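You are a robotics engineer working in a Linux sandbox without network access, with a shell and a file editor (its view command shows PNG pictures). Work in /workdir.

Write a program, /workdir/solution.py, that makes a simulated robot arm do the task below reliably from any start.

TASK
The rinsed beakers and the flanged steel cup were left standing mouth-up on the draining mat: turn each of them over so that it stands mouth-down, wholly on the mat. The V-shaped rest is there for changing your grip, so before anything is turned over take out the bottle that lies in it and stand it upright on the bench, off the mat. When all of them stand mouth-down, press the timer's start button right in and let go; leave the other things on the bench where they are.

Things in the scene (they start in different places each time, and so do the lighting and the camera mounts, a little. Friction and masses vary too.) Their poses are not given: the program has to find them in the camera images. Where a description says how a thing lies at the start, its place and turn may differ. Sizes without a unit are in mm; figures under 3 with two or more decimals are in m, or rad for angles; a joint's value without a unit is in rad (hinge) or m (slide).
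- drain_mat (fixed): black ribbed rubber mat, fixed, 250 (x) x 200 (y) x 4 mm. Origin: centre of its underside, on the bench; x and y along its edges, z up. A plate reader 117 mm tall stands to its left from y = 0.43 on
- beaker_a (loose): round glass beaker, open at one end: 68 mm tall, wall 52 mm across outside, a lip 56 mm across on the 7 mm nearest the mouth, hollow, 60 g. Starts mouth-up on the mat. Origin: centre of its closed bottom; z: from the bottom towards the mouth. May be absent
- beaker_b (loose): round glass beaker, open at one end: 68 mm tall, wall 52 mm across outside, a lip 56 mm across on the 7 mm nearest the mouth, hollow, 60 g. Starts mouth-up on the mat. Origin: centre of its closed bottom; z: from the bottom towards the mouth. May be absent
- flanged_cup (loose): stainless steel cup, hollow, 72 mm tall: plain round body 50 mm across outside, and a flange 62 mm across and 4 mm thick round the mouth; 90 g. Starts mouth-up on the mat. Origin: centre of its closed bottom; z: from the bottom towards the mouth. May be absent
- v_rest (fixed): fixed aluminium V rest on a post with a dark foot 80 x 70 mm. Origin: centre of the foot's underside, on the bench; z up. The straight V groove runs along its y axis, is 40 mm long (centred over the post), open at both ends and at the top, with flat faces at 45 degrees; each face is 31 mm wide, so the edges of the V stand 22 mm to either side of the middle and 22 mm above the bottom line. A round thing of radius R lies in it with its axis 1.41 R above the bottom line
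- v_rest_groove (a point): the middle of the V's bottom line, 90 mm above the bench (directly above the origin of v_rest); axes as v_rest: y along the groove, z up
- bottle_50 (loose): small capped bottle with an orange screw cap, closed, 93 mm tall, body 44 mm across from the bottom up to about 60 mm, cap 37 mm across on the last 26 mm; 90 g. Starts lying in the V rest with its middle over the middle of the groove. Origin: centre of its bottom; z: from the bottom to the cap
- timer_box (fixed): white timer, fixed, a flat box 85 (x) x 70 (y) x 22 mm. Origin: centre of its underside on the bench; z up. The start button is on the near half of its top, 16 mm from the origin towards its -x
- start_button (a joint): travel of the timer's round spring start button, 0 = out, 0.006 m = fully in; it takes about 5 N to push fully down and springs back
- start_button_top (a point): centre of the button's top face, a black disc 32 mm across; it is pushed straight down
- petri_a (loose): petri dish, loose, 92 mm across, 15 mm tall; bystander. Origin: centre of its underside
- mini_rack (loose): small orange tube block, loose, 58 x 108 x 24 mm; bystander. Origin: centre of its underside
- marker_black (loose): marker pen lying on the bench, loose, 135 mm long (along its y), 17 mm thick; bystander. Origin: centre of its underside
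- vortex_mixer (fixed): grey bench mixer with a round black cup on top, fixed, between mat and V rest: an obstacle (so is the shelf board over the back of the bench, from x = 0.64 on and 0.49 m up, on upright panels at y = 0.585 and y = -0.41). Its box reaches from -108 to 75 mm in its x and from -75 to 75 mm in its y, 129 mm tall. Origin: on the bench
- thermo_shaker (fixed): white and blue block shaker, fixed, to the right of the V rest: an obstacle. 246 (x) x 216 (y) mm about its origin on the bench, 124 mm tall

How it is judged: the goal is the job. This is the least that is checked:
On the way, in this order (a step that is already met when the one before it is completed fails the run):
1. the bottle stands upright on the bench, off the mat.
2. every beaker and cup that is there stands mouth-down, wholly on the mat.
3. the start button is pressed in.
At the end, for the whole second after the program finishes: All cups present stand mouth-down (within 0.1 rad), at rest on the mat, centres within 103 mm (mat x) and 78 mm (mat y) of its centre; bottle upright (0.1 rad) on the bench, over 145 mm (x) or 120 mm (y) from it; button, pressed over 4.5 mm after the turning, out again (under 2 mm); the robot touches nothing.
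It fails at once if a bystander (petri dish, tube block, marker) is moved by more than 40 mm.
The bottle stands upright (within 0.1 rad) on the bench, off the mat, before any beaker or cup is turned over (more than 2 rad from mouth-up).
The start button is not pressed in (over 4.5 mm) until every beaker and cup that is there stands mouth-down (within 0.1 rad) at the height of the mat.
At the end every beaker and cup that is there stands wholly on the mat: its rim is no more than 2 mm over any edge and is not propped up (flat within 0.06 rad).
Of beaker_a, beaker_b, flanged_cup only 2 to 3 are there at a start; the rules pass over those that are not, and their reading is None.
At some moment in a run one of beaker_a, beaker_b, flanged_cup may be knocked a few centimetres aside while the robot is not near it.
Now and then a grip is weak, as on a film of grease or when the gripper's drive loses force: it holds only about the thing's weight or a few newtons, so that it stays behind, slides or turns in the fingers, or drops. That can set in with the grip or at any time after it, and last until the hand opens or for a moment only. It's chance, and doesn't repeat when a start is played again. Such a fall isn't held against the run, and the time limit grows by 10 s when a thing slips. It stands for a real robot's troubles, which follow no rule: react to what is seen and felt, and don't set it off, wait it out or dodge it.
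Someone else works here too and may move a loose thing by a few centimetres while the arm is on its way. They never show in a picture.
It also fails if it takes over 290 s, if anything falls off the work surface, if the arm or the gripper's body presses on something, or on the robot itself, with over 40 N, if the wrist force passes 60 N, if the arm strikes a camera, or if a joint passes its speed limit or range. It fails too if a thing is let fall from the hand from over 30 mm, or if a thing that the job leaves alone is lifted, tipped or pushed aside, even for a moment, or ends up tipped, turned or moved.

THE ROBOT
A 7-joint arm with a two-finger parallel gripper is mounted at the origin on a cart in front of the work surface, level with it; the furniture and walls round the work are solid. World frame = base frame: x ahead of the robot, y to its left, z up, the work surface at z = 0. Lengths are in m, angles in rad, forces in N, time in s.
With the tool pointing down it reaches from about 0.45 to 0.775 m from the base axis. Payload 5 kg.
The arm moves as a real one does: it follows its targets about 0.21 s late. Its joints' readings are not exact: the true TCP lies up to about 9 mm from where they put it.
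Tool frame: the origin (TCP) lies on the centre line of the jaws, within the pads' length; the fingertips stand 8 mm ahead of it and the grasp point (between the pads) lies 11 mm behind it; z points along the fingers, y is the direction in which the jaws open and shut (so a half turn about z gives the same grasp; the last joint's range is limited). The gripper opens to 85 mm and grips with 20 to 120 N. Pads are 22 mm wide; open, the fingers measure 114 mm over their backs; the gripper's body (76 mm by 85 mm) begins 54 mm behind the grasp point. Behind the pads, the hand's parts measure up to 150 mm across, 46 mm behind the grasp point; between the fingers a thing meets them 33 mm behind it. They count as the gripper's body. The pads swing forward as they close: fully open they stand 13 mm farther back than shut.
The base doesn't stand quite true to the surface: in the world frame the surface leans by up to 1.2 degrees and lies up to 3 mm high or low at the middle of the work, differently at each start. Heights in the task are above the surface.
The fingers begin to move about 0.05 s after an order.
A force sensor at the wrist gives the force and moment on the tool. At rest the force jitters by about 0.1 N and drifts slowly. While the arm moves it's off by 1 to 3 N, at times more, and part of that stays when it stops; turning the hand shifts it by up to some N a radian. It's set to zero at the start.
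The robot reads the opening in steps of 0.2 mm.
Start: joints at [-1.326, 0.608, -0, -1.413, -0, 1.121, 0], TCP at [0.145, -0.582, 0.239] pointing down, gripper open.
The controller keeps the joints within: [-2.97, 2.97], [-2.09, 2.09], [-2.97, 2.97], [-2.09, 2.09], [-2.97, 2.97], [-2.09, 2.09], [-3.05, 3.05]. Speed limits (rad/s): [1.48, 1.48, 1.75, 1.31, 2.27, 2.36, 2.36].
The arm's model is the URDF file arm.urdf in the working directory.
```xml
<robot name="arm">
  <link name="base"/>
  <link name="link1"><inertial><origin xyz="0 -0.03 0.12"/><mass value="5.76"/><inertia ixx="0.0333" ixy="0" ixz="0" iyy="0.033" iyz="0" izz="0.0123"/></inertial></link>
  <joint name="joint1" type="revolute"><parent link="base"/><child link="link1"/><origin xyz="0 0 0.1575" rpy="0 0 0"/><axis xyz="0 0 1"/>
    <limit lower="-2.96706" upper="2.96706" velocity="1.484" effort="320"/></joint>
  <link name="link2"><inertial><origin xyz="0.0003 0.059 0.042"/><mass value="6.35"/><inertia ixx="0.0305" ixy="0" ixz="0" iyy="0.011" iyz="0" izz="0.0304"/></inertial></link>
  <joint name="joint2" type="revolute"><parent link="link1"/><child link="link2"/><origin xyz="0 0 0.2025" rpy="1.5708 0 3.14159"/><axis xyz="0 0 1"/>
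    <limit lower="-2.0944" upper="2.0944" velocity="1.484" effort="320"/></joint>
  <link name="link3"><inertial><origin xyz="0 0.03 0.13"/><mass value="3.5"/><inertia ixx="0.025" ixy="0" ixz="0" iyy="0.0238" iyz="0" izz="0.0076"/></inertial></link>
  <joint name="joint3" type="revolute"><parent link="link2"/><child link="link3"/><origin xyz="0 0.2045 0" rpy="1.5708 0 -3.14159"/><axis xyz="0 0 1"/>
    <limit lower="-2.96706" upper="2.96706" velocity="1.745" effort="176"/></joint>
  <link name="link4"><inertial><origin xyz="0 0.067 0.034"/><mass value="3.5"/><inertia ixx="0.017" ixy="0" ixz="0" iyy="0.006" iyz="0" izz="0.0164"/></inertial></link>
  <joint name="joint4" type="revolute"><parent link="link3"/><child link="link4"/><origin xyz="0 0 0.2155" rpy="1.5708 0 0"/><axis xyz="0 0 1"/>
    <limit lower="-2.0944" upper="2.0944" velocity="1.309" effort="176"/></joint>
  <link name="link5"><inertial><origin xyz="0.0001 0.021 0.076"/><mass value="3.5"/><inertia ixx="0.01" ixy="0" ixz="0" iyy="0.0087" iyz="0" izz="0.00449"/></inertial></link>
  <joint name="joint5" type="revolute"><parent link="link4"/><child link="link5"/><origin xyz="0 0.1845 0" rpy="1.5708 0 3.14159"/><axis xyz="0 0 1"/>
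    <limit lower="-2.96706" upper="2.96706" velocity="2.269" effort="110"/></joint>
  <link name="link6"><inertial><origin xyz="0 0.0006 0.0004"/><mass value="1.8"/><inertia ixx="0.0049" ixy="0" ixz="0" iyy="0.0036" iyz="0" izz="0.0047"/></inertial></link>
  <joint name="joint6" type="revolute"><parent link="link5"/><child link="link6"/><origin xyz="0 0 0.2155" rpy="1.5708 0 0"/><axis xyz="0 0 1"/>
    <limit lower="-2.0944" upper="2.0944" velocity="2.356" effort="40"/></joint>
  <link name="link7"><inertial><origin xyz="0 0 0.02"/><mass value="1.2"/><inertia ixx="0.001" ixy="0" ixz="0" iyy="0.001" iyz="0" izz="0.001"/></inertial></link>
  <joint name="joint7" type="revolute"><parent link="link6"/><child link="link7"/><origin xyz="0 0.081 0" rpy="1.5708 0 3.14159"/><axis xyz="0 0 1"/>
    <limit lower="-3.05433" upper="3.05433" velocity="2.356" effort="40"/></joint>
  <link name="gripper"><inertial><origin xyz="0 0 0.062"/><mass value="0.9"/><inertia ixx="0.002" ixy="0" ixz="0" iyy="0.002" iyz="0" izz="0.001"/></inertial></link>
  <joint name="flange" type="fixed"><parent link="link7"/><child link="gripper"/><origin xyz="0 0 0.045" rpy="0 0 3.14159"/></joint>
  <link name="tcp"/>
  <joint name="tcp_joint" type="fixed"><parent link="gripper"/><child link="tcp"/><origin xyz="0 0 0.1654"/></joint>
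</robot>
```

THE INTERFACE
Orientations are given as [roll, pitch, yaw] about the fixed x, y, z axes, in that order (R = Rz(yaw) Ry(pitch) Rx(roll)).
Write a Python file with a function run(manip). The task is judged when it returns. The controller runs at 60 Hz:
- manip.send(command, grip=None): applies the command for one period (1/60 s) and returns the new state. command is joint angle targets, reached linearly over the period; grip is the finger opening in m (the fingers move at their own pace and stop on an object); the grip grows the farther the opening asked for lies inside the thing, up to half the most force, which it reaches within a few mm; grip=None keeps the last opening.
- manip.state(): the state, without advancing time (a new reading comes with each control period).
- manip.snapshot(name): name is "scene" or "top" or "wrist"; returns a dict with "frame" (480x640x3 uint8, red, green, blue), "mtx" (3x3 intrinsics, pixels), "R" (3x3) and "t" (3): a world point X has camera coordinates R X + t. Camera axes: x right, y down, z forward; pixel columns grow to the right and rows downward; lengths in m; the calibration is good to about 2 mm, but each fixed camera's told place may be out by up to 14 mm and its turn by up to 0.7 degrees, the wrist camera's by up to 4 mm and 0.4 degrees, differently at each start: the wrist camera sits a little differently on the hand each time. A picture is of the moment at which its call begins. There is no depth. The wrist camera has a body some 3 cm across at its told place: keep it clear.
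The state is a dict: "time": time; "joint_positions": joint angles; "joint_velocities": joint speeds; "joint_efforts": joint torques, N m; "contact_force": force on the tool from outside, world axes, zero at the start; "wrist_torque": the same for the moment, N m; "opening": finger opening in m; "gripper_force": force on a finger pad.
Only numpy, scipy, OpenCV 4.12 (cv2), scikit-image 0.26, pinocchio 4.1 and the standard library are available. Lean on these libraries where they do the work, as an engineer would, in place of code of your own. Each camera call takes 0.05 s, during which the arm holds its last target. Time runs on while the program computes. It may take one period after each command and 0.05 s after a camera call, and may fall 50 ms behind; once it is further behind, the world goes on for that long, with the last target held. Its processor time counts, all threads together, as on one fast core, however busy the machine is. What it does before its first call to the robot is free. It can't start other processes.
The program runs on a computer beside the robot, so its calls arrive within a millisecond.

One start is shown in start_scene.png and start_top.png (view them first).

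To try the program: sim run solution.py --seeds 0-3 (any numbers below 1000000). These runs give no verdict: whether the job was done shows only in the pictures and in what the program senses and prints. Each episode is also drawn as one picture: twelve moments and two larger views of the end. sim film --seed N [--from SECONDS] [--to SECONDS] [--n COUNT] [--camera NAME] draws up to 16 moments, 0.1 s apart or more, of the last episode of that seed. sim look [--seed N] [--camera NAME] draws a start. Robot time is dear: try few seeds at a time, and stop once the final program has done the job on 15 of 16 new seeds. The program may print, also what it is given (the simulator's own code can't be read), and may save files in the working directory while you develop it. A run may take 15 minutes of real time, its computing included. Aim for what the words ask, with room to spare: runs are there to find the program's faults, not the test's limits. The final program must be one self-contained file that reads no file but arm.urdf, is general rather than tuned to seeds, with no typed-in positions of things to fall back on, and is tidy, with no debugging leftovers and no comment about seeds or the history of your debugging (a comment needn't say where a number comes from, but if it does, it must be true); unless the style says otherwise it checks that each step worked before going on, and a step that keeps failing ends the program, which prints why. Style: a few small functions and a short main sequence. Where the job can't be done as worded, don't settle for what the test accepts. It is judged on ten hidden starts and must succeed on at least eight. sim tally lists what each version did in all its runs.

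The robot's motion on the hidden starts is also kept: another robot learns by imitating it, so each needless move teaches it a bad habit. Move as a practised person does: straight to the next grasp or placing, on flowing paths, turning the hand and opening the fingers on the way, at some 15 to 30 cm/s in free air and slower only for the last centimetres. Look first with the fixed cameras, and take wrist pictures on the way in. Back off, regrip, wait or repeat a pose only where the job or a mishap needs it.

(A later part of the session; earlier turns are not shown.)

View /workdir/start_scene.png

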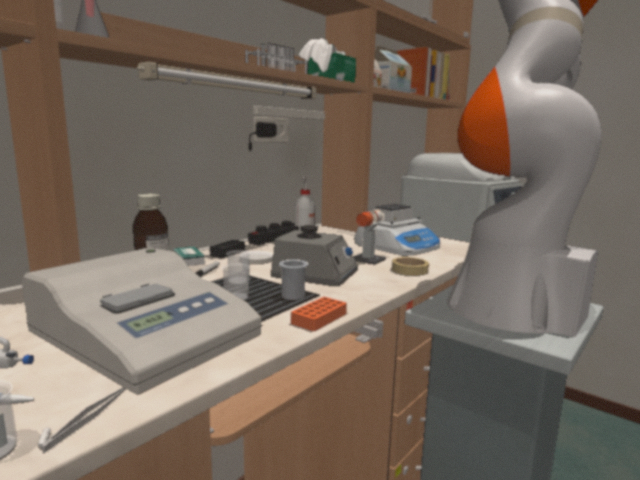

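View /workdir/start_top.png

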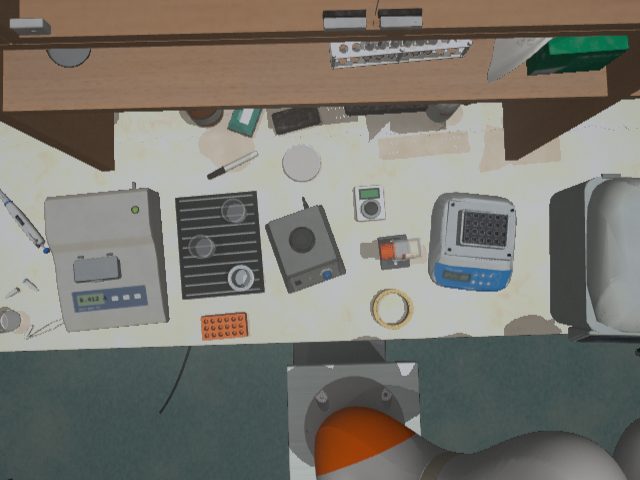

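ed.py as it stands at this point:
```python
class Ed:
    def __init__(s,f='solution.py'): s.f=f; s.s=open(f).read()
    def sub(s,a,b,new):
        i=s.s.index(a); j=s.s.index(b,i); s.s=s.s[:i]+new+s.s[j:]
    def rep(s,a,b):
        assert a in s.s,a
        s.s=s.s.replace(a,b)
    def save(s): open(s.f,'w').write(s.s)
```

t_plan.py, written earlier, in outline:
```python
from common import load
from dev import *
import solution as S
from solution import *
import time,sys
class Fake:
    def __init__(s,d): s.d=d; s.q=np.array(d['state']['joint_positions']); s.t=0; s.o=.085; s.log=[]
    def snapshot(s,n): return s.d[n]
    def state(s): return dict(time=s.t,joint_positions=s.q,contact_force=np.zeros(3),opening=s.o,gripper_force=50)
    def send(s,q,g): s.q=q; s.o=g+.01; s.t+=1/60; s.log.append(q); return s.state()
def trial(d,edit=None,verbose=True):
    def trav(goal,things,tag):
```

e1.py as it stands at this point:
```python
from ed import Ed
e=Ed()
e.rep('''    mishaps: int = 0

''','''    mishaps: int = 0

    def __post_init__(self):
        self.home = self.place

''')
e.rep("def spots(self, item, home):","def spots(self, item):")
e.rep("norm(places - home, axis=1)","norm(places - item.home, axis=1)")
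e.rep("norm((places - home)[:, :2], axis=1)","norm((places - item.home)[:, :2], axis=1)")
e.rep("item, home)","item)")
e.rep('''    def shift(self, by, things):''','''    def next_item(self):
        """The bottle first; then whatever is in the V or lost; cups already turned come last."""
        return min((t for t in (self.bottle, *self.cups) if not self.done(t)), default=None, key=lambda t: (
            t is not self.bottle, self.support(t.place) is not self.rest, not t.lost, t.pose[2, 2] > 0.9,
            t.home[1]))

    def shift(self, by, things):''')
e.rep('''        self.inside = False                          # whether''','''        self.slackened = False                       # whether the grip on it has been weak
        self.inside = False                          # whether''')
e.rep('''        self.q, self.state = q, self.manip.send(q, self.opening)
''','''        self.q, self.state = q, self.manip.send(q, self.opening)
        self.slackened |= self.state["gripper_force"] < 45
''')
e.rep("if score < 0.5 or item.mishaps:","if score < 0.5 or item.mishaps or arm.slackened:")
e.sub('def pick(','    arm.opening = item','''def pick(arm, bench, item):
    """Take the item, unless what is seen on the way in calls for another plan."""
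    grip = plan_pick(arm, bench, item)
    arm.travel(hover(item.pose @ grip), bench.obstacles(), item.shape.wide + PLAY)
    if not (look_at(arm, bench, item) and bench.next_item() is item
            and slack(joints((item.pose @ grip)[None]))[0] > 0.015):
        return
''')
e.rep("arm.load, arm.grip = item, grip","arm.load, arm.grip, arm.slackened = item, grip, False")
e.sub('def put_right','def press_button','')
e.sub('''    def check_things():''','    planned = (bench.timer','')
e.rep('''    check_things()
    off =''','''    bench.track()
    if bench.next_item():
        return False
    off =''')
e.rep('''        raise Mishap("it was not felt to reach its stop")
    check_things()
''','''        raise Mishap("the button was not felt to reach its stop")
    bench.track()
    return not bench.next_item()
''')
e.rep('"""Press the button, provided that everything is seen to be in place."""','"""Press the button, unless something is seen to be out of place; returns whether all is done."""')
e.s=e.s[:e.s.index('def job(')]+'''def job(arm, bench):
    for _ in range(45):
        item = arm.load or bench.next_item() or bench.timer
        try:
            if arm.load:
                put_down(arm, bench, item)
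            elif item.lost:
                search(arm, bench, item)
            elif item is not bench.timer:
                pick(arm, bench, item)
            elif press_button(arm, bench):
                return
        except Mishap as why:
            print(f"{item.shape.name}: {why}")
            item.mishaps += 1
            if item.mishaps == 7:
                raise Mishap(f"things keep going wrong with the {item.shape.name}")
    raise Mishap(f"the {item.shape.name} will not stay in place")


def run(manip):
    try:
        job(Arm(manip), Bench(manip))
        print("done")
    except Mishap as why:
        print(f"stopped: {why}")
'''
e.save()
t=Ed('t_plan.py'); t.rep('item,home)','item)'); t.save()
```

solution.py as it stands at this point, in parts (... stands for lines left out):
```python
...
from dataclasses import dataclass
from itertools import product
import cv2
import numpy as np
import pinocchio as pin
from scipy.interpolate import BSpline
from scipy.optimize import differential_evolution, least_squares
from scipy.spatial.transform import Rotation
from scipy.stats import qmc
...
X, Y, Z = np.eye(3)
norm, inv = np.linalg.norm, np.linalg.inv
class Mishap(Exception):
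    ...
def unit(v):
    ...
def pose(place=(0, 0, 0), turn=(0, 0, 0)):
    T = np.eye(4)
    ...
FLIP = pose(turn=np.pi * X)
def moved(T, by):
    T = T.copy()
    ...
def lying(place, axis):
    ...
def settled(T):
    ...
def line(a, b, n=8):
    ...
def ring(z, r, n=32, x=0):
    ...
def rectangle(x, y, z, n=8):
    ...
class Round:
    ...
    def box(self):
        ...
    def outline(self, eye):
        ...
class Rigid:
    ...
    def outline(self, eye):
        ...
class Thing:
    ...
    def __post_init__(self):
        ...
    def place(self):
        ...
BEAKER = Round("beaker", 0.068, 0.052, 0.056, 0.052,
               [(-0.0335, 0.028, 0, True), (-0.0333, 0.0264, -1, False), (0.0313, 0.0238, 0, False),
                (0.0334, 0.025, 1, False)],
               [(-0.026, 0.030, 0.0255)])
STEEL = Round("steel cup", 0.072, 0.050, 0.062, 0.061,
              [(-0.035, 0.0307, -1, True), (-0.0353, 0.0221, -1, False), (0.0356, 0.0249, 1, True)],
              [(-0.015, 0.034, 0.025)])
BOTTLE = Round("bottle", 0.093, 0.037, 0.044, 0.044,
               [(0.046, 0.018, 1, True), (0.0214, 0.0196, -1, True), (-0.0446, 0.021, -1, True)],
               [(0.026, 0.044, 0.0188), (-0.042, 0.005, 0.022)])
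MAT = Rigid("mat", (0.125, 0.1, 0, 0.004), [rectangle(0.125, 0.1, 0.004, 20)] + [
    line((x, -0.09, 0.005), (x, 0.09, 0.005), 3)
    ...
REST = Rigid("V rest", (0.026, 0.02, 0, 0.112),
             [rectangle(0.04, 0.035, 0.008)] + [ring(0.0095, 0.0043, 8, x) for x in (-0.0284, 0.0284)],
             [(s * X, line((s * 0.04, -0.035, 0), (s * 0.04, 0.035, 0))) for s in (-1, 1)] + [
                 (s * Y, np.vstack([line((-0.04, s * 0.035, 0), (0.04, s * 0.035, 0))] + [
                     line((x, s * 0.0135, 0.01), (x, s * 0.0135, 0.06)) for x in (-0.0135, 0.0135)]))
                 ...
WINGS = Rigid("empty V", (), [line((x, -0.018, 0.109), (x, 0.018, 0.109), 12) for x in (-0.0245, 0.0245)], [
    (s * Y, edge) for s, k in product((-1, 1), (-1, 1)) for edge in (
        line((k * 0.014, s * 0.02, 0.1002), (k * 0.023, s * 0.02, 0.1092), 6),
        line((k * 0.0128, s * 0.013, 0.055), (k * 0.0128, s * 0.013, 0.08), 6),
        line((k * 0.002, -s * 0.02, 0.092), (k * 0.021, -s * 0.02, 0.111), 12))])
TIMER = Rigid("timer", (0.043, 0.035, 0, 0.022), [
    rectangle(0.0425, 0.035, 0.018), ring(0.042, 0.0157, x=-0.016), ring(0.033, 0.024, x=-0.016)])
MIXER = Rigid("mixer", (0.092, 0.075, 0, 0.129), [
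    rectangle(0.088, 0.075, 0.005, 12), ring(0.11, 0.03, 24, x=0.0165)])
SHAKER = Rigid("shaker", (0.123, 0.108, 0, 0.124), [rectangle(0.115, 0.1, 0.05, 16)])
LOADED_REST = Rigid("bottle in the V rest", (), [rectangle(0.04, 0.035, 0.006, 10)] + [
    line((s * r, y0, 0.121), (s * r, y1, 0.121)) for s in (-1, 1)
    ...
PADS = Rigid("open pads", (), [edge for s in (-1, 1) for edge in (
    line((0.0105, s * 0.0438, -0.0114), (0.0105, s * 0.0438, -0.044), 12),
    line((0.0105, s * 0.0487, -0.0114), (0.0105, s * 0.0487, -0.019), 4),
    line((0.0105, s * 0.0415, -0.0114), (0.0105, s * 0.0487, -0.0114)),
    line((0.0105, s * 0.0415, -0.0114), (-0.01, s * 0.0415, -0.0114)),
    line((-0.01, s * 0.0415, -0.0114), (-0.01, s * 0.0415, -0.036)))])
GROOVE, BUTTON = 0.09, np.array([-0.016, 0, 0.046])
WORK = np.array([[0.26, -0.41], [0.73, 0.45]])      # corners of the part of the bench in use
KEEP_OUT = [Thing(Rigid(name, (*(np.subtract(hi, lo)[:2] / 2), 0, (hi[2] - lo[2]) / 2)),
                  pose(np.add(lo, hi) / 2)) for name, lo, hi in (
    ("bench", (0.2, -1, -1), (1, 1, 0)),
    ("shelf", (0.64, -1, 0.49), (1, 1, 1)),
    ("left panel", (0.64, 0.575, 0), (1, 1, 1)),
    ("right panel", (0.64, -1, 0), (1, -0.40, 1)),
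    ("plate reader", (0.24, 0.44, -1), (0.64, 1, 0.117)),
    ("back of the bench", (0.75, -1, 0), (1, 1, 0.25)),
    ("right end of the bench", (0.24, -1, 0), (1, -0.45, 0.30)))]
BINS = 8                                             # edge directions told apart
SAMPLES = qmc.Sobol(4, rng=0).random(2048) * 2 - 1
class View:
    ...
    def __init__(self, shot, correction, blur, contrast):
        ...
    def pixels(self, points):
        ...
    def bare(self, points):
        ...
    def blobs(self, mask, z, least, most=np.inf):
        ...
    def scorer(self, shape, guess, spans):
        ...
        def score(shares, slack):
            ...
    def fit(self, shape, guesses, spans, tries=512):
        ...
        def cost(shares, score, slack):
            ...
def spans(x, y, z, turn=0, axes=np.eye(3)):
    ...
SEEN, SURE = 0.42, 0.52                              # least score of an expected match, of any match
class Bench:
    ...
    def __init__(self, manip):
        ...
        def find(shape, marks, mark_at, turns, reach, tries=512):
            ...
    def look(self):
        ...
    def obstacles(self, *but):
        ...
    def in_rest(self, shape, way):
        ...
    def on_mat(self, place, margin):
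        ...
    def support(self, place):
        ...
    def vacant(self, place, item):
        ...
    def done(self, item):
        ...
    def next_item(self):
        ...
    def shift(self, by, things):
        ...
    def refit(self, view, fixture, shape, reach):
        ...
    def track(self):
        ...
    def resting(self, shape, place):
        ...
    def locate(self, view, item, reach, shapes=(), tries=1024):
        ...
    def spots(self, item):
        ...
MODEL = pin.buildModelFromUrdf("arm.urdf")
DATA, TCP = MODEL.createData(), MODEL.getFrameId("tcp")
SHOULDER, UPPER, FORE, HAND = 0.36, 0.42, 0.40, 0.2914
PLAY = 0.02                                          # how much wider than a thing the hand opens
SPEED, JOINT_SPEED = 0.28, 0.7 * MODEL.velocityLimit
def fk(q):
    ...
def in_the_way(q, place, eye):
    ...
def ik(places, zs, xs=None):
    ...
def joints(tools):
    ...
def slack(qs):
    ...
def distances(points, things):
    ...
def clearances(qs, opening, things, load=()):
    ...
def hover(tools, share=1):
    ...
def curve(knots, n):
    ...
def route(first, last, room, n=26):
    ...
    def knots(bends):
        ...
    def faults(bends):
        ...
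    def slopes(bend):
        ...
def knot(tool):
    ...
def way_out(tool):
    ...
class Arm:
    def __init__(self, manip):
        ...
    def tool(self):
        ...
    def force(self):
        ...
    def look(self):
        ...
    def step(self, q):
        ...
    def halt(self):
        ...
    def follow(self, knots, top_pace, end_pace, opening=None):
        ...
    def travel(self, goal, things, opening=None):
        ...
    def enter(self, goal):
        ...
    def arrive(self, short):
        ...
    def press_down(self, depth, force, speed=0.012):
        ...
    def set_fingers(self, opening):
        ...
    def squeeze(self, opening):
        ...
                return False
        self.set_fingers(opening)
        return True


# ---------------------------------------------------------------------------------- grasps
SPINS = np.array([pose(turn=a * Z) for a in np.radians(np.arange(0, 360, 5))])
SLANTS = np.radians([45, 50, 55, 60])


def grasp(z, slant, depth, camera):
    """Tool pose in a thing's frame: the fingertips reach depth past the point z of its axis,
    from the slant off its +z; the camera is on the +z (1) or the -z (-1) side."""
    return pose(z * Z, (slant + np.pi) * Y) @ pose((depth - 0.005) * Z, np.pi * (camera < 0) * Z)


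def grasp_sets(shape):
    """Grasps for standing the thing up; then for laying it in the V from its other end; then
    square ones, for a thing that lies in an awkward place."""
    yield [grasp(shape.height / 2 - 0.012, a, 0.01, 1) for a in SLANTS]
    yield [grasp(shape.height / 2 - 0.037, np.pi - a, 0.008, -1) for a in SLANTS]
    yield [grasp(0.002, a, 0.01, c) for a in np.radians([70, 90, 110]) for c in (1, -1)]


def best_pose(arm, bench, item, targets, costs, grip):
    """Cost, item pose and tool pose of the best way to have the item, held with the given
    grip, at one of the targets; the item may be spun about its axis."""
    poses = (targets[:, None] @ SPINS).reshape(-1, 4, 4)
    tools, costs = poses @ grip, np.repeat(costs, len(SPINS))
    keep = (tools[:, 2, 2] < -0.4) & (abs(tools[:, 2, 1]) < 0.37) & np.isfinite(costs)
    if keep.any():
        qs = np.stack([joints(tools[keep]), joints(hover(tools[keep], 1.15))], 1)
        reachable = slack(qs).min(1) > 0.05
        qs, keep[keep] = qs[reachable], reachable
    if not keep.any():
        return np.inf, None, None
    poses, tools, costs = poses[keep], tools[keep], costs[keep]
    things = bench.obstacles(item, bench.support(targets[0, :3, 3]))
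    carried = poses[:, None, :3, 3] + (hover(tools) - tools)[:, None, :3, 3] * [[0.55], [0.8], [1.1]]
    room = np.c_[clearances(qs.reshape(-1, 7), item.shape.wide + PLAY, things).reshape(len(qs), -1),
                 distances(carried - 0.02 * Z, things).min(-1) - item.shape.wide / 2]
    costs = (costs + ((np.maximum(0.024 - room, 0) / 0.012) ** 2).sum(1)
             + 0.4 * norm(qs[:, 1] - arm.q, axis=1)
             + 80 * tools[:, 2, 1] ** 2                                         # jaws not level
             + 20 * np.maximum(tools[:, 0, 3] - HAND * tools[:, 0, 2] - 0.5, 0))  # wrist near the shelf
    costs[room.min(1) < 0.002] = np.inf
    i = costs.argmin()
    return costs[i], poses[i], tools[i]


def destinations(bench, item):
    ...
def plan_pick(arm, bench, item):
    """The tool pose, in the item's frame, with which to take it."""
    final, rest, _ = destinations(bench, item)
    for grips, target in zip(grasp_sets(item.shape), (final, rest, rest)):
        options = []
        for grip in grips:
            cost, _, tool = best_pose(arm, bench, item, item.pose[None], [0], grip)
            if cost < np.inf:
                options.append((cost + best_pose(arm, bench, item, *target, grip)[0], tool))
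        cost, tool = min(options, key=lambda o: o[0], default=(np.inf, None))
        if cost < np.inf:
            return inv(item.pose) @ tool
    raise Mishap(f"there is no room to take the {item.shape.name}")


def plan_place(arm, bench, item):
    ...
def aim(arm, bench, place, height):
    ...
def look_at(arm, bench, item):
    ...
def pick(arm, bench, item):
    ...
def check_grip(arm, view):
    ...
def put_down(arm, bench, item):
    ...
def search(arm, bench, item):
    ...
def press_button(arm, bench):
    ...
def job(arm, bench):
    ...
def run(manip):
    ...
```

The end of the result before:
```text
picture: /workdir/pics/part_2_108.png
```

```bash
cd /workdir && cat > e1.py <<'EOF'
from ed import Ed
e=Ed()
e.rep('''        if cost < np.inf:
            return inv(item.pose) @ tool
''','''        if cost < np.inf:                            # tilted jaws go less deep, to clear the V
            return inv(item.pose) @ tool @ pose(-0.017 * abs(tool[2, 1]) * (item.shape is BEAKER) * Z)
''')
e.save()
EOF
python e1.py; cat > t_lie.py <<'EOF'
from t_plan import *
rng=np.random.default_rng(1); D=load(); out=[]; import collections
for k in range(int(sys.argv[1])):
    d=D[k%20]; m=Fake(d); arm,b=Arm(m),Bench(m); b.correction=np.array([0,0,1e-6])
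    b.bottle.pose=b.spots(b.bottle)[0][0]
    for j in range(6):
        item=b.bottle if j==5 else b.cups[rng.integers(len(b.cups))]; keep=item.pose
        while True:
            kind=rng.choice(['mat','V','any'])
            c={'mat':b.mat.place+rng.normal(0,.06,3),'V':b.rest.place+rng.normal(0,.05,3),'any':np.r_[rng.uniform(.35,.68),rng.uniform(-.25,.42),0]}[kind]
            c[2]=item.shape.girth/2+.002; a=rng.uniform(0,6.28); T=lying(c,np.array([np.cos(a),np.sin(a),0]))
            ends=c+np.outer([-1,0,1],T[:3,2])*(item.shape.height/2-.02)
            if distances(ends,[t for t in b.obstacles(item,b.mat) if t.shape.name!='bench']).min()>.026: break
        item.pose=T; arm.q=np.array(d['state']['joint_positions']); arm.load=None; seq=''
        try:
            for n in range(4):
                if b.done(item): break
                g=plan_pick(arm,b,item); arm.q=joints((item.pose@g)[None])[0]; arm.grip=g
                p=plan_place(arm,b,item); item.pose=settled(p); arm.q=joints((p@g)[None])[0]; seq+='V' if abs(p[2,2])<.5 else 'U' if p[2,2]>0 else 'W'
        except Mishap as e: seq+='!'+str(e)[:14]
        out.append((str(kind),seq))
        if '!' in seq: print(kind,item.shape.name,c[:2],round(np.degrees(a)),'V',b.rest.place[:2],'mix',b.mixer.place[:2],seq)
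        item.pose=keep
print(sorted(collections.Counter(out).items()))
EOF
OMP_NUM_THREADS=1 python t_lie.py 20
```

```text
any beaker [0.556 0.215] 188 V [ 0.444 -0.05 ] mix [0.424 0.124] !there is no ro
V beaker [ 0.416 -0.109] 6 V [ 0.444 -0.05 ] mix [0.424 0.124] !there is no ro
mat beaker [0.622 0.391] 161 V [ 0.444 -0.05 ] mix [0.424 0.124] !there is no ro
V bottle [ 0.443 -0.114] 190 V [ 0.444 -0.05 ] mix [0.424 0.124] !there is no ro
any beaker [0.499 0.391] 343 V [ 0.546 -0.104] mix [0.439 0.107] !there is no ro
mat beaker [0.447 0.211] 7 V [ 0.438 -0.06 ] mix [0.43  0.094] !there is no ro
any bottle [0.456 0.215] 194 V [ 0.438 -0.06 ] mix [0.43  0.094] !there is no ro
any steel cup [0.598 0.223] 67 V [ 0.532 -0.108] mix [0.431 0.106] !there is no ro
any steel cup [0.658 0.388] 175 V [ 0.485 -0.12 ] mix [0.432 0.101] !there is no ro
mat beaker [0.442 0.291] 310 V [ 0.485 -0.12 ] mix [0.432 0.101] !there is no ro
V steel cup [ 0.596 -0.12 ] 343 V [ 0.507 -0.104] mix [0.434 0.104] !there is no ro
any beaker [0.636 0.395] 195 V [ 0.507 -0.104] mix [0.434 0.104] !there is no ro
mat beaker [0.521 0.36 ] 86 V [ 0.507 -0.104] mix [0.434 0.104] !there is no ro
V bottle [ 0.439 -0.127] 277 V [ 0.507 -0.104] mix [0.434 0.104] !there is no ro
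mat beaker [0.533 0.397] 175 V [ 0.424 -0.071] mix [0.432 0.117] !there is no ro
V beaker [ 0.331 -0.06 ] 264 V [ 0.424 -0.071] mix [0.432 0.117] !there is no ro
mat beaker [0.376 0.387] 227 V [ 0.424 -0.071] mix [0.432 0.117] !there is no ro
V bottle [0.444 0.   ] 187 V [ 0.424 -0.071] mix [0.432 0.117] !there is no ro
any steel cup [0.359 0.403] 11 V [ 0.488 -0.057] mix [0.445 0.115] !there is no ro
any beaker [ 0.612 -0.195] 343 V [ 0.536 -0.106] mix [0.428 0.12 ] !there is no ro
mat beaker [0.405 0.383] 88 V [ 0.46  -0.077] mix [0.431 0.112] !there is no ro
mat steel cup [0.544 0.393] 340 V [ 0.46  -0.077] mix [0.431 0.112] !there is no ro
mat steel cup [0.38  0.307] 197 V [ 0.425 -0.056] mix [0.424 0.096] !there is no ro
V steel cup [ 0.389 -0.043] 84 V [ 0.46  -0.043] mix [0.418 0.115] !there is no ro
V beaker [ 0.451 -0.022] 193 V [ 0.511 -0.091] mix [0.441 0.121] !there is no ro
mat beaker [0.5   0.384] 40 V [ 0.511 -0.091] mix [0.441 0.121] !there is no ro
[(('V', '!there is no ro'), 8), (('V', 'U'), 1), (('V', 'VU'), 11), (('any', '!there is no ro'), 8), (('any', 'U'), 11), (('any', 'VU'), 28), (('mat', '!there is no ro'), 10), (('mat', 'U'), 12), (('mat', 'VU'), 31)]
```

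```bash
cd /workdir && cat > e1.py <<'EOF'
from ed import Ed
t=Ed('t_lie.py'); t.rep("""        item.pose=keep""","""        if seq.startswith('!'):
            f,r,w=destinations(b,item); G=list(grasp_sets(item.shape))
            print('     ',[[(np.isfinite(best_pose(arm,b,item,item.pose[None],[0],g)[0])*1,np.isfinite(best_pose(arm,b,item,*tg,g)[0])*1) for g in gs] for gs,tg in zip(G,(f,r,r))].__repr__().replace('np.int64','').replace('(1)','1').replace('(0)','0').replace(', ',''))
        item.pose=keep"""); t.save()
EOF
python e1.py; OMP_NUM_THREADS=1 python t_lie.py 20 | cut -c1-100
```

```text
any beaker [0.556 0.215] 188 V [ 0.444 -0.05 ] mix [0.424 0.124] !there is no ro
      [[(01)(01)(01)(01)][(01)(01)(01)(01)][(01)(01)(01)(01)(01)(01)]]
V beaker [ 0.416 -0.109] 6 V [ 0.444 -0.05 ] mix [0.424 0.124] !there is no ro
      [[(01)(01)(01)(01)][(01)(01)(01)(01)][(01)(01)(01)(01)(01)(01)]]
mat beaker [0.622 0.391] 161 V [ 0.444 -0.05 ] mix [0.424 0.124] !there is no ro
      [[(01)(01)(01)(01)][(01)(01)(01)(01)][(01)(01)(01)(01)(01)(01)]]
V bottle [ 0.443 -0.114] 190 V [ 0.444 -0.05 ] mix [0.424 0.124] !there is no ro
      [[(01)(01)(01)(01)][(01)(01)(01)(01)][(01)(01)(01)(01)(01)(01)]]
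any beaker [0.499 0.391] 343 V [ 0.546 -0.104] mix [0.439 0.107] !there is no ro
      [[(01)(01)(01)(01)][(01)(01)(01)(01)][(01)(01)(01)(01)(01)(01)]]
mat beaker [0.447 0.211] 7 V [ 0.438 -0.06 ] mix [0.43  0.094] !there is no ro
      [[(01)(01)(01)(01)][(01)(01)(01)(01)][(01)(01)(01)(01)(01)(01)]]
any bottle [0.456 0.215] 194 V [ 0.438 -0.06 ] mix [0.43  0.094] !there is no ro
      [[(01)(01)(01)(01)][(01)(01)(01)(01)][(01)(01)(01)(01)(01)(01)]]
any steel cup [0.598 0.223] 67 V [ 0.532 -0.108] mix [0.431 0.106] !there is no ro
      [[(01)(01)(01)(01)][(01)(01)(01)(01)][(01)(01)(01)(01)(01)(01)]]
any steel cup [0.658 0.388] 175 V [ 0.485 -0.12 ] mix [0.432 0.101] !there is no ro
      [[(01)(01)(01)(01)][(01)(01)(01)(01)][(01)(01)(01)(01)(01)(01)]]
mat beaker [0.442 0.291] 310 V [ 0.485 -0.12 ] mix [0.432 0.101] !there is no ro
      [[(01)(01)(01)(01)][(01)(01)(01)(01)][(01)(01)(01)(01)(01)(01)]]
V steel cup [ 0.596 -0.12 ] 343 V [ 0.507 -0.104] mix [0.434 0.104] !there is no ro
      [[(01)(01)(01)(01)][(01)(01)(01)(01)][(01)(01)(01)(01)(01)(01)]]
any beaker [0.636 0.395] 195 V [ 0.507 -0.104] mix [0.434 0.104] !there is no ro
      [[(01)(01)(01)(01)][(01)(01)(01)(01)][(01)(01)(01)(01)(01)(01)]]
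mat beaker [0.521 0.36 ] 86 V [ 0.507 -0.104] mix [0.434 0.104] !there is no ro
      [[(01)(01)(01)(01)][(01)(01)(01)(01)][(01)(01)(01)(01)(01)(01)]]
V bottle [ 0.439 -0.127] 277 V [ 0.507 -0.104] mix [0.434 0.104] !there is no ro
      [[(01)(01)(01)(01)][(01)(01)(01)(01)][(01)(01)(01)(01)(01)(01)]]
mat beaker [0.533 0.397] 175 V [ 0.424 -0.071] mix [0.432 0.117] !there is no ro
      [[(01)(01)(01)(01)][(01)(01)(01)(01)][(01)(01)(01)(01)(01)(01)]]
V beaker [ 0.331 -0.06 ] 264 V [ 0.424 -0.071] mix [0.432 0.117] !there is no ro
      [[(01)(01)(01)(01)][(01)(01)(01)(01)][(01)(01)(01)(01)(01)(01)]]
mat beaker [0.376 0.387] 227 V [ 0.424 -0.071] mix [0.432 0.117] !there is no ro
      [[(01)(01)(01)(01)][(01)(01)(01)(01)][(01)(01)(01)(01)(01)(01)]]
V bottle [0.444 0.   ] 187 V [ 0.424 -0.071] mix [0.432 0.117] !there is no ro
      [[(01)(01)(01)(01)][(01)(01)(01)(01)][(01)(01)(01)(01)(01)(01)]]
any steel cup [0.359 0.403] 11 V [ 0.488 -0.057] mix [0.445 0.115] !there is no ro
      [[(01)(01)(01)(01)][(01)(01)(01)(01)][(01)(01)(01)(01)(01)(01)]]
any beaker [ 0.612 -0.195] 343 V [ 0.536 -0.106] mix [0.428 0.12 ] !there is no ro
      [[(01)(01)(01)(01)][(01)(01)(01)(01)][(01)(01)(01)(01)(01)(01)]]
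mat beaker [0.405 0.383] 88 V [ 0.46  -0.077] mix [0.431 0.112] !there is no ro
      [[(01)(01)(01)(01)][(01)(01)(01)(01)][(01)(01)(01)(01)(01)(01)]]
mat steel cup [0.544 0.393] 340 V [ 0.46  -0.077] mix [0.431 0.112] !there is no ro
      [[(01)(01)(01)(01)][(01)(01)(01)(01)][(01)(01)(01)(01)(01)(01)]]
mat steel cup [0.38  0.307] 197 V [ 0.425 -0.056] mix [0.424 0.096] !there is no ro
      [[(01)(01)(01)(01)][(01)(01)(01)(01)][(01)(01)(01)(01)(01)(01)]]
V steel cup [ 0.389 -0.043] 84 V [ 0.46  -0.043] mix [0.418 0.115] !there is no ro
      [[(01)(01)(01)(01)][(01)(01)(01)(01)][(01)(01)(01)(01)(01)(01)]]
V beaker [ 0.451 -0.022] 193 V [ 0.511 -0.091] mix [0.441 0.121] !there is no ro
      [[(01)(01)(01)(01)][(01)(01)(01)(01)][(01)(01)(01)(01)(01)(01)]]
mat beaker [0.5   0.384] 40 V [ 0.511 -0.091] mix [0.441 0.121] !there is no ro
      [[(01)(01)(01)(01)][(01)(01)(01)(01)][(01)(01)(01)(01)(01)(01)]]
[(('V', '!there is no ro'), 8), (('V', 'U'), 1), (('V', 'VU'), 11), (('any', '!there is no ro'), 8),
```

```bash
cd /workdir && cat > t_knock.py <<'EOF'
from t_plan import *
rng=np.random.default_rng(2); D=load(); out=[]; import collections
for k in range(int(sys.argv[1])):
    d=D[k%20]; m=Fake(d); arm,b=Arm(m),Bench(m); b.correction=np.array([0,0,1e-6])
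    b.bottle.pose=b.spots(b.bottle)[0][0]; start=[c.pose for c in b.cups]
    for j in range(8):
        for c,T in zip(b.cups,start): c.pose=T; c.mishaps=0
        when=rng.integers(len(b.cups)+1)*2; who=b.cups[rng.integers(len(b.cups))]; seq=''; worst=1
        for n in range(16):
            if n==when:
                for _ in range(99):
                    a=rng.uniform(0,6.28); T=moved(who.pose,rng.uniform(.025,.05)*np.array([np.cos(a),np.sin(a),0]))
                    if distances(T[:3,3],[t for t in b.obstacles(who,b.mat) if t.shape.name!='bench']).min()>.03: who.pose=T; break
            item=b.next_item()
            if not item: break
            try:
                g=plan_pick(arm,b,item); arm.q=joints((item.pose@g)[None])[0]; arm.grip=g
                worst=min(worst,clearances(arm.q[None],item.shape.wide+PLAY,b.obstacles(item,b.support(item.place))).min())
                p=plan_place(arm,b,item); item.pose=settled(p); arm.q=joints((p@g)[None])[0]; seq+='V' if abs(p[2,2])<.5 else 'U' if p[2,2]>0 else 'W'
            except Mishap as e: seq+='!'; item.mishaps+=1
        out.append(seq)
        if '!' in seq: print(k,seq,[(c.place[:2]-b.mat.place[:2],int(c.pose[2,2]),c is who) for c in b.cups])
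print(sorted(collections.Counter(out).items()))
EOF
cat > e1.py <<'EOF'
from ed import Ed
e=Ed()
e.sub('    def next_item','    def shift(','''    def next_item(self):
        """The bottle comes first, then whatever is in the V or lost. Cups that give trouble, or
        only have to be moved, come last; the others are taken from right to left."""
        return min((t for t in (self.bottle, *self.cups) if not self.done(t)), default=None, key=lambda t: (
            t is not self.bottle, self.support(t.place) is not self.rest, not t.lost,
            t.mishaps // 3, t.pose[2, 2] > 0.9, t.home[1]))

''')
e.save()
EOF
python e1.py; OMP_NUM_THREADS=1 python t_knock.py 20
```

```text
0 !!!VUVU [(array([ 0.077, -0.054]), 1, False), (array([-0.039,  0.012]), 1, True)]
6 VU!!!VUVU [(array([-0.08 , -0.049]), 1, False), (array([ 0.08 , -0.051]), 1, False), (array([0.  , 0.05]), 1, True)]
7 VU!!!!!!!!!!!!!! [(array([-0.046, -0.024]), -1, True), (array([ 0.079, -0.051]), 1, False), (array([-0.007,  0.04 ]), -1, False)]
9 VUVU!!!!!!!!!!!! [(array([ 0.045, -0.032]), 1, True), (array([-0.015,  0.048]), -1, False), (array([-0.079, -0.052]), 1, False)]
11 !!!VUVU [(array([ 0.077, -0.054]), 1, False), (array([0.002, 0.05 ]), 1, True)]
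18 VUVU!!!!!!!!!!!! [(array([ 0.054, -0.038]), 1, True), (array([-0.082, -0.046]), 1, False), (array([0.013, 0.047]), -1, False)]
[('!!!VUVU', 2), ('VU!!!!!!!!!!!!!!', 1), ('VU!!!VUVU', 1), ('VUVU', 31), ('VUVU!!!!!!!!!!!!', 2), ('VUVUU', 23), ('VUVUVU', 75), ('VUVUVUU', 25)]
```

```bash
cd /workdir && cat > e1.py <<'EOF'
from ed import Ed
e=Ed()
e.rep("SLANTS = np.radians([45, 50, 55, 60])\n","")
e.sub('def grasp_sets','def best_pose','''def grasp_sets(shape, final, rest):
    """Sets of grasps, in order of preference, each with where it takes the thing: by its top
    end to its final place; by its other end, or else square on, to the V."""
    for slants in np.radians([[45, 50, 55, 60], [20, 30, 37, 65]]):
        yield [grasp(shape.height / 2 - 0.012, a, 0.01, 1) for a in slants], final
        yield [grasp(shape.height / 2 - 0.037, np.pi - a, 0.008, -1) for a in slants], rest
    yield [grasp(0.002, a, 0.01, c) for a in np.radians([70, 90, 110]) for c in (1, -1)], rest


''')
e.rep('''    final, rest, _ = destinations(bench, item)
    for grips, target in zip(grasp_sets(item.shape), (final, rest, rest)):
''','''    for grips, target in grasp_sets(item.shape, *destinations(bench, item)[:2]):
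''')
e.save()
t=Ed('t_lie.py'); t.sub("        if seq.startswith('!')","        item.pose=keep",""); t.save()
EOF
python e1.py; OMP_NUM_THREADS=1 python t_knock.py 40;  OMP_NUM_THREADS=1 python t_lie.py 20 | tail -1
```

```text
0 !!!VUVU [(array([ 0.077, -0.054]), 1, False), (array([-0.039,  0.012]), 1, True)]
6 VU!!!VUVU [(array([-0.08 , -0.049]), 1, False), (array([ 0.08 , -0.051]), 1, False), (array([0.  , 0.05]), 1, True)]
29 !!!VUVUVU [(array([ 0.081, -0.048]), 1, False), (array([-0.021,  0.05 ]), 1, True), (array([-0.079, -0.052]), 1, False)]
35 VU!!!VUVU [(array([-0.017,  0.051]), 1, True), (array([-0.082, -0.046]), 1, False), (array([ 0.077, -0.054]), 1, False)]
35 VU!!!VUVU [(array([-0.017,  0.051]), 1, True), (array([-0.082, -0.046]), 1, False), (array([ 0.077, -0.054]), 1, False)]
39 VU!!!VUVU [(array([ 0.078, -0.054]), 1, False), (array([-0.082, -0.046]), 1, False), (array([0.002, 0.05 ]), 1, True)]
[('!!!VUVU', 1), ('!!!VUVUVU', 1), ('VU!!!VUVU', 4), ('VUVU', 66), ('VUVUU', 45), ('VUVUVU', 149), ('VUVUVUU', 54)]
[(('V', '!there is no ro'), 8), (('V', 'U'), 2), (('V', 'VU'), 10), (('any', '!there is no ro'), 7), (('any', 'U'), 13), (('any', 'VU'), 27), (('mat', '!there is no ro'), 9), (('mat', 'U'), 13), (('mat', 'VU'), 31)]
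```

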